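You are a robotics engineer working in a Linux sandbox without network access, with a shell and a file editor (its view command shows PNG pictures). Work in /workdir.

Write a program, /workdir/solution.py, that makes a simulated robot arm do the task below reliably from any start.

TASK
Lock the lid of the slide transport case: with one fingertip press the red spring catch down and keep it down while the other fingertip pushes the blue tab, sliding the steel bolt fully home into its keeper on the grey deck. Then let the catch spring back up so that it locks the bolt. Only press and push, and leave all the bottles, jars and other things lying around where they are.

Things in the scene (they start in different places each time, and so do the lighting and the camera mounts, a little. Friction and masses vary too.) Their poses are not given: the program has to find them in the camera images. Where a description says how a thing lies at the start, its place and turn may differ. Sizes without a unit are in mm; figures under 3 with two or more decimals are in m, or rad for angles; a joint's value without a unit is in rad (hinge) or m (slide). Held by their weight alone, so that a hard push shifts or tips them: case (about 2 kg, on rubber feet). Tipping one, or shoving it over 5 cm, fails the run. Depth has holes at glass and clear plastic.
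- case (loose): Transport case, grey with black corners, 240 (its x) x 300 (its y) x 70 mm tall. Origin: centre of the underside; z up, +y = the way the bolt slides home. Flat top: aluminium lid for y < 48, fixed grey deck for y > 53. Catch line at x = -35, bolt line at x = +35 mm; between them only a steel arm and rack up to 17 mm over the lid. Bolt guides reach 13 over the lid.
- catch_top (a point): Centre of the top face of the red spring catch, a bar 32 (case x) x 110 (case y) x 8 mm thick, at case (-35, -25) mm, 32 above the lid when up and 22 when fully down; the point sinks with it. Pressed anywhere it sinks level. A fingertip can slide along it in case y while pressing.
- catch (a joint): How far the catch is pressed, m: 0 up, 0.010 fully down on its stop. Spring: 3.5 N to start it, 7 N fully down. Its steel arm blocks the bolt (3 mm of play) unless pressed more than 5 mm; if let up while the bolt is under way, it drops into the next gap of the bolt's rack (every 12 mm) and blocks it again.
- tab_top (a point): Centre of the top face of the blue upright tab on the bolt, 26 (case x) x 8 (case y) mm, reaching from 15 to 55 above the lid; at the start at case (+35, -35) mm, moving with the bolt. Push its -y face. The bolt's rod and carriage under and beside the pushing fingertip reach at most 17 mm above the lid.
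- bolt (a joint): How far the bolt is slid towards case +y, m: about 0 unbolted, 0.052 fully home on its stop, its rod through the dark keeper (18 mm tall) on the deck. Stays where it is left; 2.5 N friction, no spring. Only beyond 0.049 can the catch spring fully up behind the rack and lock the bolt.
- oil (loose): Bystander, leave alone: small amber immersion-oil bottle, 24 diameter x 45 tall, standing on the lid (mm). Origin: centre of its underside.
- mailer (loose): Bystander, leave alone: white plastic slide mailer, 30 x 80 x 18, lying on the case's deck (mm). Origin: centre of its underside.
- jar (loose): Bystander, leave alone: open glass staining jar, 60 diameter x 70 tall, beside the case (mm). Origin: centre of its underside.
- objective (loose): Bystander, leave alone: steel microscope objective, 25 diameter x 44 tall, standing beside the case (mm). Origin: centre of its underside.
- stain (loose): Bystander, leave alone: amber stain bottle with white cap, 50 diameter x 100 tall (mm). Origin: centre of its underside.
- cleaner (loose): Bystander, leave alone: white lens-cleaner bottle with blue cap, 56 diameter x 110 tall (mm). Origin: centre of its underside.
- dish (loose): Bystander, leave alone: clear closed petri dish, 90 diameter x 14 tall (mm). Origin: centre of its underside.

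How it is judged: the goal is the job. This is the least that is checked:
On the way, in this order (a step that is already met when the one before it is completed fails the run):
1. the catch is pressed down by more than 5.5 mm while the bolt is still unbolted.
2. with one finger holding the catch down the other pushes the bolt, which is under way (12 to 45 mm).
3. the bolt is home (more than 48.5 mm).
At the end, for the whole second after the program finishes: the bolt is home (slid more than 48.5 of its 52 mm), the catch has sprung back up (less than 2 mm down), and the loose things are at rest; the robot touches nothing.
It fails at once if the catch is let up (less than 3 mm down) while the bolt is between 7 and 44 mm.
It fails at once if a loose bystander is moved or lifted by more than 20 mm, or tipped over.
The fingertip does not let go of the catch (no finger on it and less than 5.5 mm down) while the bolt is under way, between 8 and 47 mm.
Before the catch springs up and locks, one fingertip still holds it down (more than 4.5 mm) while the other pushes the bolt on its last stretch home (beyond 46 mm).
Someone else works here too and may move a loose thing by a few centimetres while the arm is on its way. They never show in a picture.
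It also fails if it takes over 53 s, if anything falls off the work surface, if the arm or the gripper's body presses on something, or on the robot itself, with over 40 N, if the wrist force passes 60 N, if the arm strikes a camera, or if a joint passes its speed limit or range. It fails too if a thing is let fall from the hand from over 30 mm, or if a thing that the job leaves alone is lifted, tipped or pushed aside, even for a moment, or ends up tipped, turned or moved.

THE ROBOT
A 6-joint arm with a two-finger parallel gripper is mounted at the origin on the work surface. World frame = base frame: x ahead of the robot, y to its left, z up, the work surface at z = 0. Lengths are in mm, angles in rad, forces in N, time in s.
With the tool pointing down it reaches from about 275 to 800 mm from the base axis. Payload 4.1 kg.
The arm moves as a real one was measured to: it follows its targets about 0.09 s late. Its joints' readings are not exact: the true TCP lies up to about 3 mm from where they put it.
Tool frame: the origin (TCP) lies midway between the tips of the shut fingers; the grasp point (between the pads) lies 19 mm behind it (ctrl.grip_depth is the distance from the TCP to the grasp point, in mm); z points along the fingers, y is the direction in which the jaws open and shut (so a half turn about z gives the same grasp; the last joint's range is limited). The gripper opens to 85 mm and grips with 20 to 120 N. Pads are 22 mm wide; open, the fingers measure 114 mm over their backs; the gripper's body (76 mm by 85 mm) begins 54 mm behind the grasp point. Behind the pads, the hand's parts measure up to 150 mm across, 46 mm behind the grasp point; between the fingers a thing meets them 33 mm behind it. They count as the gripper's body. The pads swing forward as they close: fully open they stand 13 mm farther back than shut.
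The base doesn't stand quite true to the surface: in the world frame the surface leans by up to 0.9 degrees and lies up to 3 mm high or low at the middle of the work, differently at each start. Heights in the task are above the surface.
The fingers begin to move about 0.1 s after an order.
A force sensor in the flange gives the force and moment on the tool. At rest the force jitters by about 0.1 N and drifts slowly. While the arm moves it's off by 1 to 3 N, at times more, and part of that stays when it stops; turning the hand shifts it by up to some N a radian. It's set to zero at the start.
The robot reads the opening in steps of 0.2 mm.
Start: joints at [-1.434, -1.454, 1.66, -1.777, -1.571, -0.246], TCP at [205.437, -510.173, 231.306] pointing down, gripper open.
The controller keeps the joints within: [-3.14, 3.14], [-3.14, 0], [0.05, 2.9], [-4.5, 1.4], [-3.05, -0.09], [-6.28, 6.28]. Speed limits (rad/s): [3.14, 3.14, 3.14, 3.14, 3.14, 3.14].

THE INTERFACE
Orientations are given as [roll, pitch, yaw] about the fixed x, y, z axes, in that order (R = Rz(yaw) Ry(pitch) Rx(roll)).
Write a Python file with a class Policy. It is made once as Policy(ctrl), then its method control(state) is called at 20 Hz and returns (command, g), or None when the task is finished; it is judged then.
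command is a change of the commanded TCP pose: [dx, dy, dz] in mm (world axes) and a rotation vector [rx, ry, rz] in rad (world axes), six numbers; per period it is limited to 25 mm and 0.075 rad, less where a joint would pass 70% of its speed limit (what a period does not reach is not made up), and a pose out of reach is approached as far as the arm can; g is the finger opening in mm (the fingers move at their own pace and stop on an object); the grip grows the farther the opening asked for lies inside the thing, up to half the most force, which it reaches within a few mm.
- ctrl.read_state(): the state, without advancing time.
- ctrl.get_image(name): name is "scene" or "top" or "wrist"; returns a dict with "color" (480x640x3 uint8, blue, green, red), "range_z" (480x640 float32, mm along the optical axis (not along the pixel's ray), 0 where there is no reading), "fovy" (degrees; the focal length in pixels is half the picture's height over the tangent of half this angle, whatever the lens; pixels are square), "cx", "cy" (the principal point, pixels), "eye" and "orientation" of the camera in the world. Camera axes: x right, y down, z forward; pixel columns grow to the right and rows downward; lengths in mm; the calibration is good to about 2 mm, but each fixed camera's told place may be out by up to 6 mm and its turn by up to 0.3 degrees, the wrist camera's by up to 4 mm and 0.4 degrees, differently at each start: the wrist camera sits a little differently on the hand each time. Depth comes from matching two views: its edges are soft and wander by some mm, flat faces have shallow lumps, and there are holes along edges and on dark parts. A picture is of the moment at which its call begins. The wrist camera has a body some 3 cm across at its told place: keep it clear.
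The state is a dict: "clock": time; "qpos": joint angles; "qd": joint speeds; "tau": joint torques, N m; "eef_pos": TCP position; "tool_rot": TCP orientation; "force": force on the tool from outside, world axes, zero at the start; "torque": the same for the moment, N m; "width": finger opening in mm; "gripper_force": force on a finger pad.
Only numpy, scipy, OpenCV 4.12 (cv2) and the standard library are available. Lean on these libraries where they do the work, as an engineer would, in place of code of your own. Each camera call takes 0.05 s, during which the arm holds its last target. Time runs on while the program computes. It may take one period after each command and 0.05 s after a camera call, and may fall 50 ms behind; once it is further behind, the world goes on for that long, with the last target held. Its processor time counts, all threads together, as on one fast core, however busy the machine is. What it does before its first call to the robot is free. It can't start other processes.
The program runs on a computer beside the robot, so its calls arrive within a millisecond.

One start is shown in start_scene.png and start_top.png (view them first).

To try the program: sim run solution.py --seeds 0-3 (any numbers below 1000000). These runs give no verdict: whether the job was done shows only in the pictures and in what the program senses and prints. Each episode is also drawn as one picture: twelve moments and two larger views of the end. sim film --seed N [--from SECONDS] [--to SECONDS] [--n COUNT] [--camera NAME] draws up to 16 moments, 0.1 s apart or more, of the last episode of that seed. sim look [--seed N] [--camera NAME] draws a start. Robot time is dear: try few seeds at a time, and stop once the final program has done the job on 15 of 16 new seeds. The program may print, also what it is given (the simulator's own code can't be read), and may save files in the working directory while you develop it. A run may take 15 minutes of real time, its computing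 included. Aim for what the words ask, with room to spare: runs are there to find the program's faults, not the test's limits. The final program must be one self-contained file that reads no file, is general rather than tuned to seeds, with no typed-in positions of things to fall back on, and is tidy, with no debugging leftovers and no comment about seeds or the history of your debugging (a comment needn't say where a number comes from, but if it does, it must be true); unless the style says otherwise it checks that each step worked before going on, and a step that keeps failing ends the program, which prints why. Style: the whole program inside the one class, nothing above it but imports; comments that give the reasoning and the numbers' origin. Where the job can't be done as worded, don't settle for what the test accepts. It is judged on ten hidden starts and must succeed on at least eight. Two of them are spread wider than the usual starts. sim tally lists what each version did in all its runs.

View /workdir/start_scene.png

View /workdir/start_top.png

```bash
cd /workdir; ls -la; sim --help; sim run --help; sim look --help; python3 -V; nproc
```

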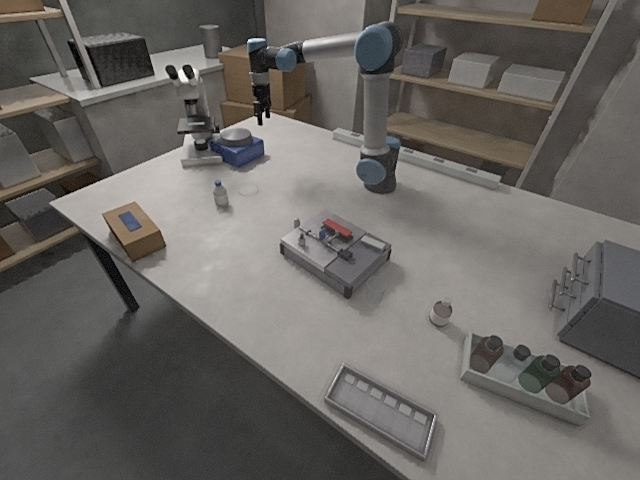

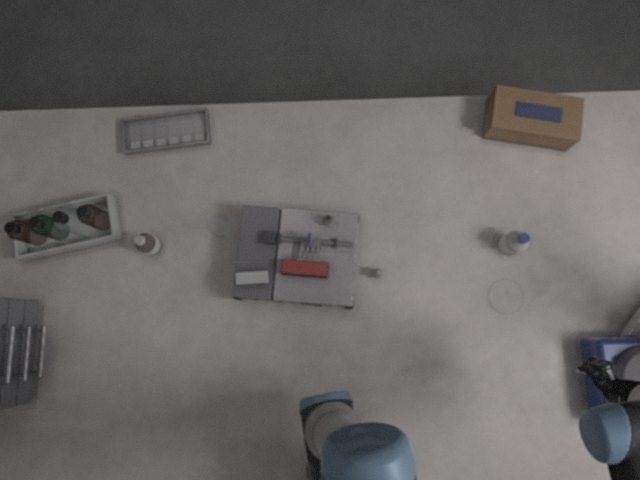

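```text
total 764
drwxr-xr-x  3 agent agent   4096 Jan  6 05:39 .
drwxr-xr-x 23 root  root    4096 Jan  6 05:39 ..
drwxr-xr-x  2 agent agent   4096 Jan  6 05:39 pics
-rw-r--r--  1 agent agent 424033 Jan  1  1970 start_scene.png
-rw-r--r--  1 agent agent 343143 Jan  1  1970 start_top.png
usage: sim [-h] {run,look,film,tally} ...

positional arguments:
  {run,look,film,tally}

options:
  -h, --help            show this help message and exit
usage: sim run [-h] [--seeds SEEDS] [--film] program

positional arguments:
  program

options:
  -h, --help     show this help message and exit
  --seeds SEEDS
  --film
usage: sim look [-h] [--seed SEED] [--camera CAMERA]

options:
  -h, --help       show this help message and exit
  --seed SEED
  --camera CAMERA
Python 3.13.15
4
```

```bash
cd /workdir; for s in 0 1 2 3 4 5; do sim look --seed $s --camera top; done; sim look --seed 0 --camera wrist; ls pics; python3 -c "import cv2,scipy,matplotlib;print(1)"
```

```text
picture: /workdir/pics/look_1.png
picture: /workdir/pics/look_2.png
picture: /workdir/pics/look_3.png
picture: /workdir/pics/look_4.png
picture: /workdir/pics/look_5.png
picture: /workdir/pics/look_6.png
picture: /workdir/pics/look_7.png
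look_1.png
look_2.png
look_3.png
look_4.png
look_5.png
look_6.png
look_7.png
Traceback (most recent call last):
  File "<string>", line 1, in <module>
    import cv2,scipy,matplotlib;print(1)
    ^^^^^^^^^^^^^^^^^^^^^^^^^^^
ModuleNotFoundError: No module named 'matplotlib'
```

```bash
cd /workdir; python3 -c "
import cv2,numpy as np
im=[cv2.imread(f'pics/look_{i}.png') for i in range(1,7)]
print(im[0].shape)
cv2.imwrite('m.png',np.vstack([np.hstack(im[:3]),np.hstack(im[3:])]))
a=cv2.imread('start_top.png')[180:330,200:400]
b=cv2.imread('start_scene.png')[180:330,240:440]
cv2.imwrite('z.png',cv2.resize(np.hstack([a,b]),None,fx=4,fy=4,interpolation=cv2.INTER_CUBIC))
"
```

View /workdir/m.png

View /workdir/z.png

View /workdir/pics/look_7.png

```text
(480, 640, 3)
```

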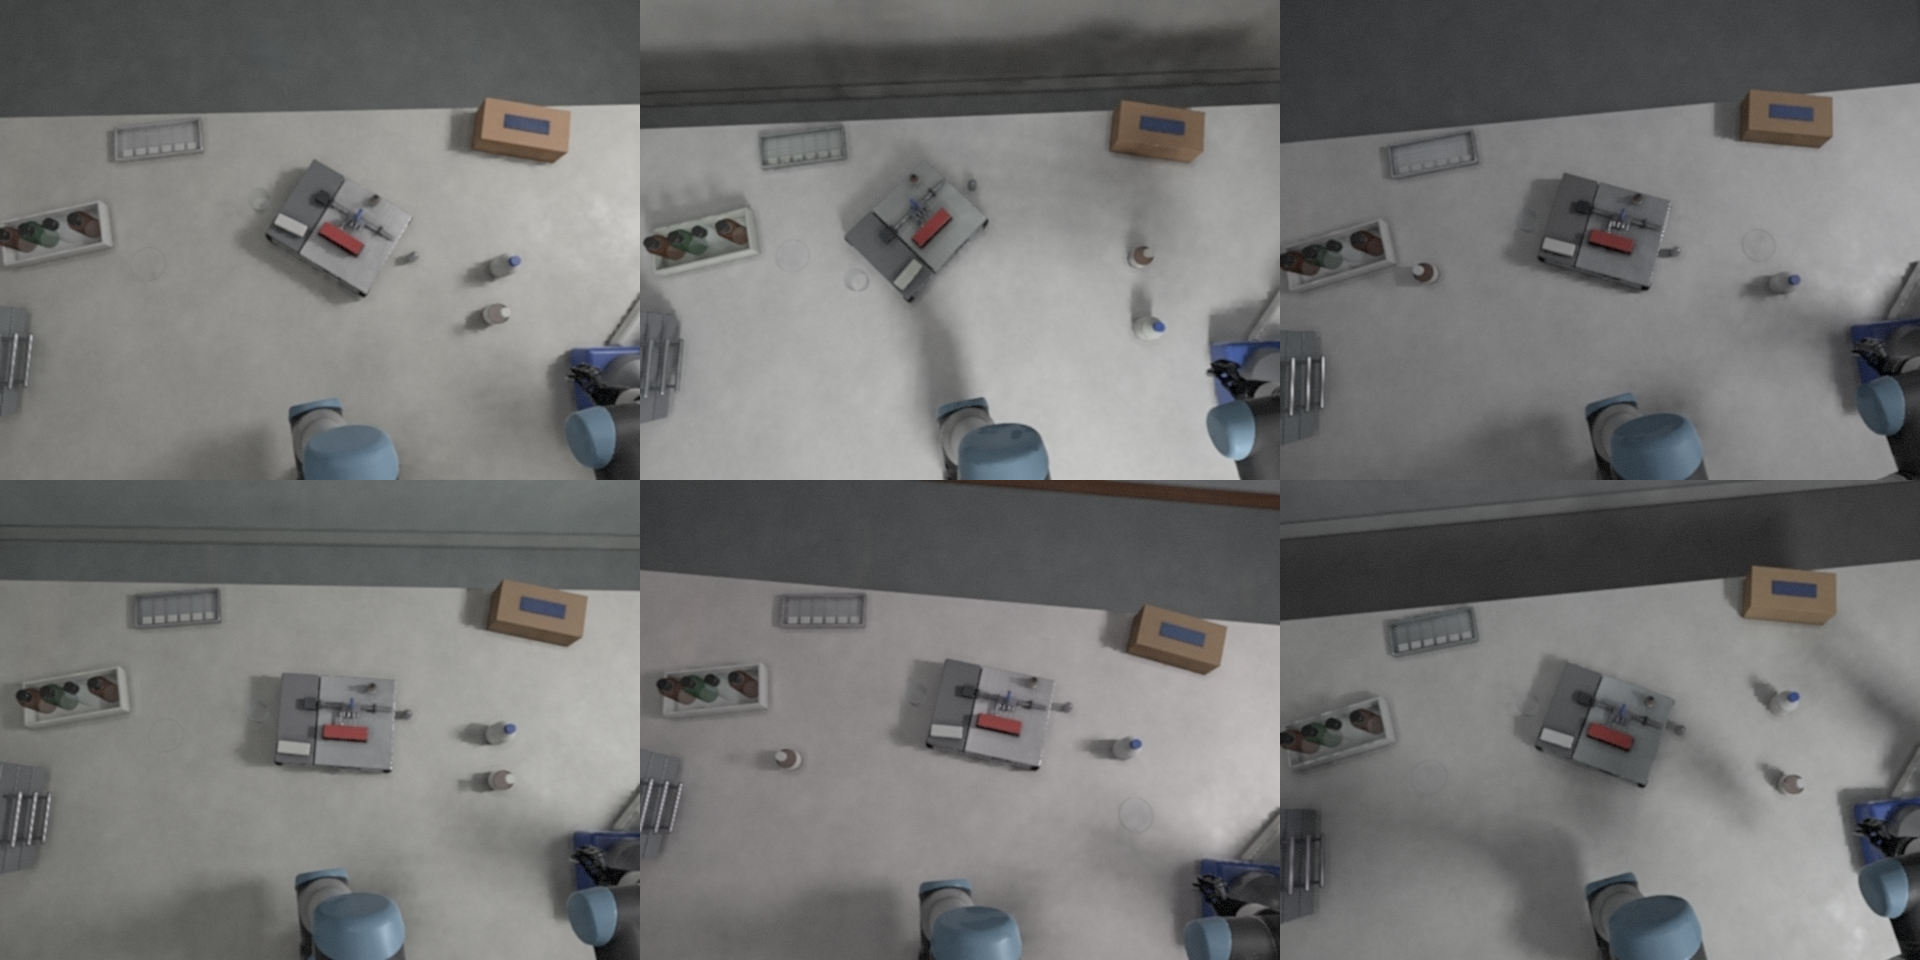

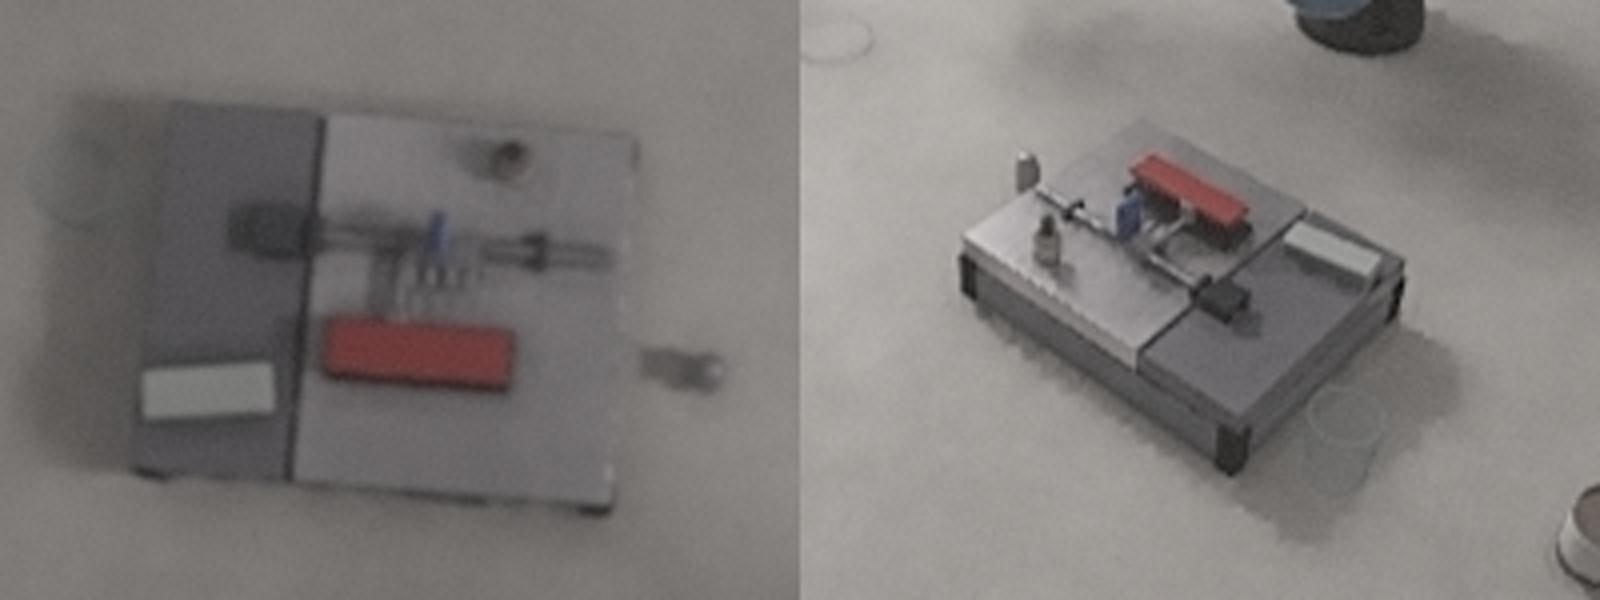

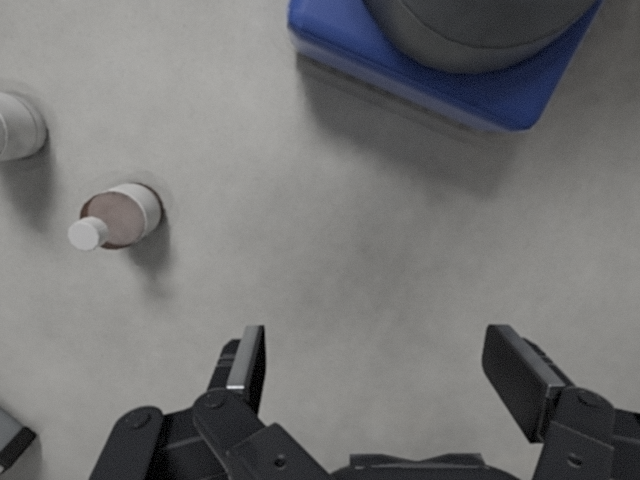

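```bash
cd /workdir; mkdir -p d; cat > probe.py <<'E'
import numpy as np, cv2, pickle, time
from scipy.spatial.transform import Rotation as Rot
class Policy:
    def __init__(s, ctrl):
        s.c=ctrl; s.g=85; s.gen=s.run(); s.log=[]
    def control(s, st):
        s.st=st
        return next(s.gen,None)
    def snap(s,n):
        im=s.c.get_image(n); s.log.append((n,im,s.c.read_state())); return im
    def move(s,p,R,v=250):
        p0,R0=s.p.copy(),s.R
        rv=(R*R0.inv()).as_rotvec()
        n=int(max(np.linalg.norm(p-p0)/v,np.linalg.norm(rv)/0.8,0.3)*1.5*20)
        l=0
        for i in range(1,n+1):
            u=i/n; u=u*u*(3-2*u)
            yield np.r_[(p-p0)*(u-l),rv*(u-l)],s.g
            l=u
        s.p,s.R=p,R
        for i in range(8): yield np.zeros(6),s.g
        print(s.st['clock'],p,s.st['eef_pos'],s.st['qpos'],s.st['force'],s.st['width'])
    def run(s):
        st=s.st; print(st)
        s.p=np.array(st['eef_pos']); s.R=Rot.from_euler('xyz',st['tool_rot'])
        s.snap('scene'); w=s.snap('wrist'); im=s.snap('top')
        for n,i,_ in s.log: print(n,{k:v for k,v in i.items() if k not in('color','range_z')})
        print('cam in tool',s.R.inv().apply(np.array(w['eye'])-s.p),(s.R.inv()*Rot.from_euler('xyz',w['orientation'])).as_matrix())
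        f=240/np.tan(np.radians(im['fovy']/2)); v,u=np.mgrid[:480,:640]; z=im['range_z']
        P=np.dstack([(u-im['cx'])/f*z,(v-im['cy'])/f*z,z])@Rot.from_euler('xyz',im['orientation']).as_matrix().T+im['eye']
        b,g,r=im['color'].astype(float).transpose(2,0,1)
        m=(r>1.7*g)&(r>1.7*b)&(abs(P[...,2]-100)<20)&(abs(P[...,1])<300)
        q=P[m]; c=np.median(q,0); q=q[np.linalg.norm(q-c,axis=1)<70]
        e=np.linalg.svd(q[:,:2]-q[:,:2].mean(0),full_matrices=False)[2][0]; e*=np.sign(e[1])
        ey=np.r_[e,0]; ex=np.cross(ey,[0,0,1]); print(c,ey)
        cur=s.R.as_matrix()[:,1]
        ty=ex*np.sign(ex@cur); R=Rot.from_matrix(np.c_[np.cross(ty,[0,0,-1]),ty,[0,0,-1]])
        o=c+35*ex-35*ey
        s.g=62
        for h in (250,190,150):
            yield from s.move(np.r_[o[:2],h],R)
            s.snap('wrist')
        s.snap('scene')
        pickle.dump(s.log,open('d/probe_%d.pkl'%(c[0]),'wb'))
E
sim run probe.py --seeds 0-1; ls d
```

```text
seed 0: ran (7.15 s)
  peaks (forces smoothed over 0.04 s; joint_speed as a share of its limit): {'wrist_N': 1.36, 'joint_speed': 0.29}
  printed:
    {'clock': 0.0, 'qpos': array([-1.43412 , -1.453512,  1.660032, -1.777296, -1.5708  , -0.246132]), 'qd': array([ 0.00110274, -0.0004122 , -0.00180405, -0.00059059, -0.00151297,
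            0.00028345]), 'tau': array([-1.46327564e-01, -2.76043570e+01, -2.27123062e+01, -2.53101225e+00,
           -4.77070744e-03,  2.06004009e-03]), 'eef_pos': array([ 205.42524135, -510.16444735,  231.29665076]), 'tool_rot': array([-3.14159126e+00,  2.06091810e-05, -1.18798800e+00]), 'force': array([0., 0., 0.]), 'torque': array([-7.81701398e-05, -1.09987884e-03,  6.65328149e-04]), 'gripper_force': 0.0, 'width': 85.34}
    scene {'fovy': 73.97463371561908, 'cx': 315.75377092967904, 'cy': 236.99398172702138, 'eye': array([1201.01418209,  461.82334857,  826.13402903]), 'orientation': array([-2.33043764, -0.01511641,  2.18130757])}
    wrist {'fovy': 64.43775625575813, 'cx': 315.9350142553053, 'cy': 242.25337506046645, 'eye': array([ 257.54966948, -580.59035008,  372.47579687]), 'orientation': array([ 2.80918711e+00, -1.04053637e-03, -2.75852299e+00])}
    top {'fovy': 54.99461112082313, 'cx': 317.2681063476156, 'cy': 240.39471884449574, 'eye': array([ 338.95211962,    6.5357585 , 1218.16266841]), 'orientation': array([-2.93167619,  0.01053746, -1.59625176])}
    cam in tool [  84.79539874  -22.04584631 -141.18086306] [[ 2.61314179e-04 -9.45266889e-01 -3.26298084e-01]
     [ 9.99999423e-01 -9.29688515e-05  1.07016995e-03]
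     [-1.04193178e-03 -3.26298176e-01  9.45266320e-01]]
    [579.72637198 -44.20507715 103.830179  ] [0.527331   0.84965994 0.        ]
    3.95 [591.0078851  -92.39976007 250.        ] [591.02336234 -92.40151295 250.01331214] [-0.381    -1.346028  1.483956 -1.708728 -1.570812  1.74528 ] [ 3.31468479 -2.90900379 -0.79754713] 62.05000000000001
    4.85 [591.0078851  -92.39976007 190.        ] [591.03359021 -92.42421749 190.0284483 ] [-0.381024 -1.316256  1.603032 -1.857612 -1.570824  1.745268] [ 3.5708817  -3.18249755  0.13704271] 62.05000000000001
    5.75 [591.0078851  -92.39976007 150.        ] [591.01791638 -92.40686784 150.00535247] [-0.381012 -1.28514   1.670556 -1.956192 -1.570812  1.745268] [ 3.78788994 -3.18415569 -0.17033262] 62.05000000000001
seed 1: ran (8.25 s)
  peaks (forces smoothed over 0.04 s; joint_speed as a share of its limit): {'wrist_N': 1.39, 'joint_speed': 0.17}
  printed:
    {'clock': 0.0, 'qpos': array([-1.434096, -1.453488,  1.660008, -1.777308, -1.5708  , -0.246096]), 'qd': array([-0.00018525,  0.00043297, -0.00103629, -0.00060139,  0.00294966,
            0.00130878]), 'tau': array([ 3.47010803e-01, -2.78991050e+01, -2.26647157e+01, -2.51788914e+00,
            2.26081369e-02,  4.85560635e-03]), 'eef_pos': array([ 205.43931279, -510.17280262,  231.29665703]), 'tool_rot': array([ 3.14159112e+00,  8.97078027e-06, -1.18800000e+00]), 'force': array([0., 0., 0.]), 'torque': array([0.01274822, 0.00849832, 0.00480367]), 'gripper_force': 0.0, 'width': 85.34}
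    scene {'fovy': 73.97463371561908, 'cx': 315.75377092967904, 'cy': 236.99398172702138, 'eye': array([1213.23615942,  447.92993686,  773.15679411]), 'orientation': array([-2.30362112, -0.01286656,  2.14657267])}
    wrist {'fovy': 64.43775625575813, 'cx': 315.9350142553053, 'cy': 242.25337506046645, 'eye': array([ 257.55514925, -580.58899853,  372.47819037]), 'orientation': array([ 2.80918720e+00, -1.04051841e-03, -2.75852281e+00])}
    top {'fovy': 54.99461112082313, 'cx': 317.2681063476156, 'cy': 240.39471884449574, 'eye': array([ 336.51392314,   28.29695129, 1239.45939031]), 'orientation': array([-2.93584517,  0.00825243, -1.61089546])}
    cam in tool [  84.78456387  -22.04210687 -141.18232775] [[ 2.73511058e-04 -9.45263122e-01 -3.26308987e-01]
     [ 9.99999423e-01 -8.04909403e-05  1.07136497e-03]
     [-1.03898671e-03 -3.26309092e-01  9.45262554e-01]]
    [610.99370489  96.24928169  94.75310571] [-0.69442693  0.71956323  0.        ]
    5.05 [660.48336041  95.36951131 250.        ] [660.48160543  95.37669998 249.97461864] [-0.058764 -1.177008  1.258968 -1.652712 -1.570788  0.74442 ] [0.77001079 1.36944832 0.22598205] 62.05000000000001
    5.95 [660.48336041  95.36951131 190.        ] [660.48069921  95.36232192 189.99163851] [-0.058776 -1.154592  1.38186  -1.798044 -1.570812  0.74442 ] [0.42270754 1.44400215 0.15758626] 62.05000000000001
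    6.85 [660.48336041  95.36951131 150.        ] [660.47732334  95.37037896 150.00583567] [-0.058764 -1.128816  1.450008 -1.89198  -1.570812  0.744396] [1.90389586 1.66114126 0.29422382] 62.05000000000001
seed 0 drawn, picture: /workdir/pics/film_2_0.png
seed 1 drawn, picture: /workdir/pics/film_2_1.png
2 run
probe_579.pkl
probe_610.pkl
```

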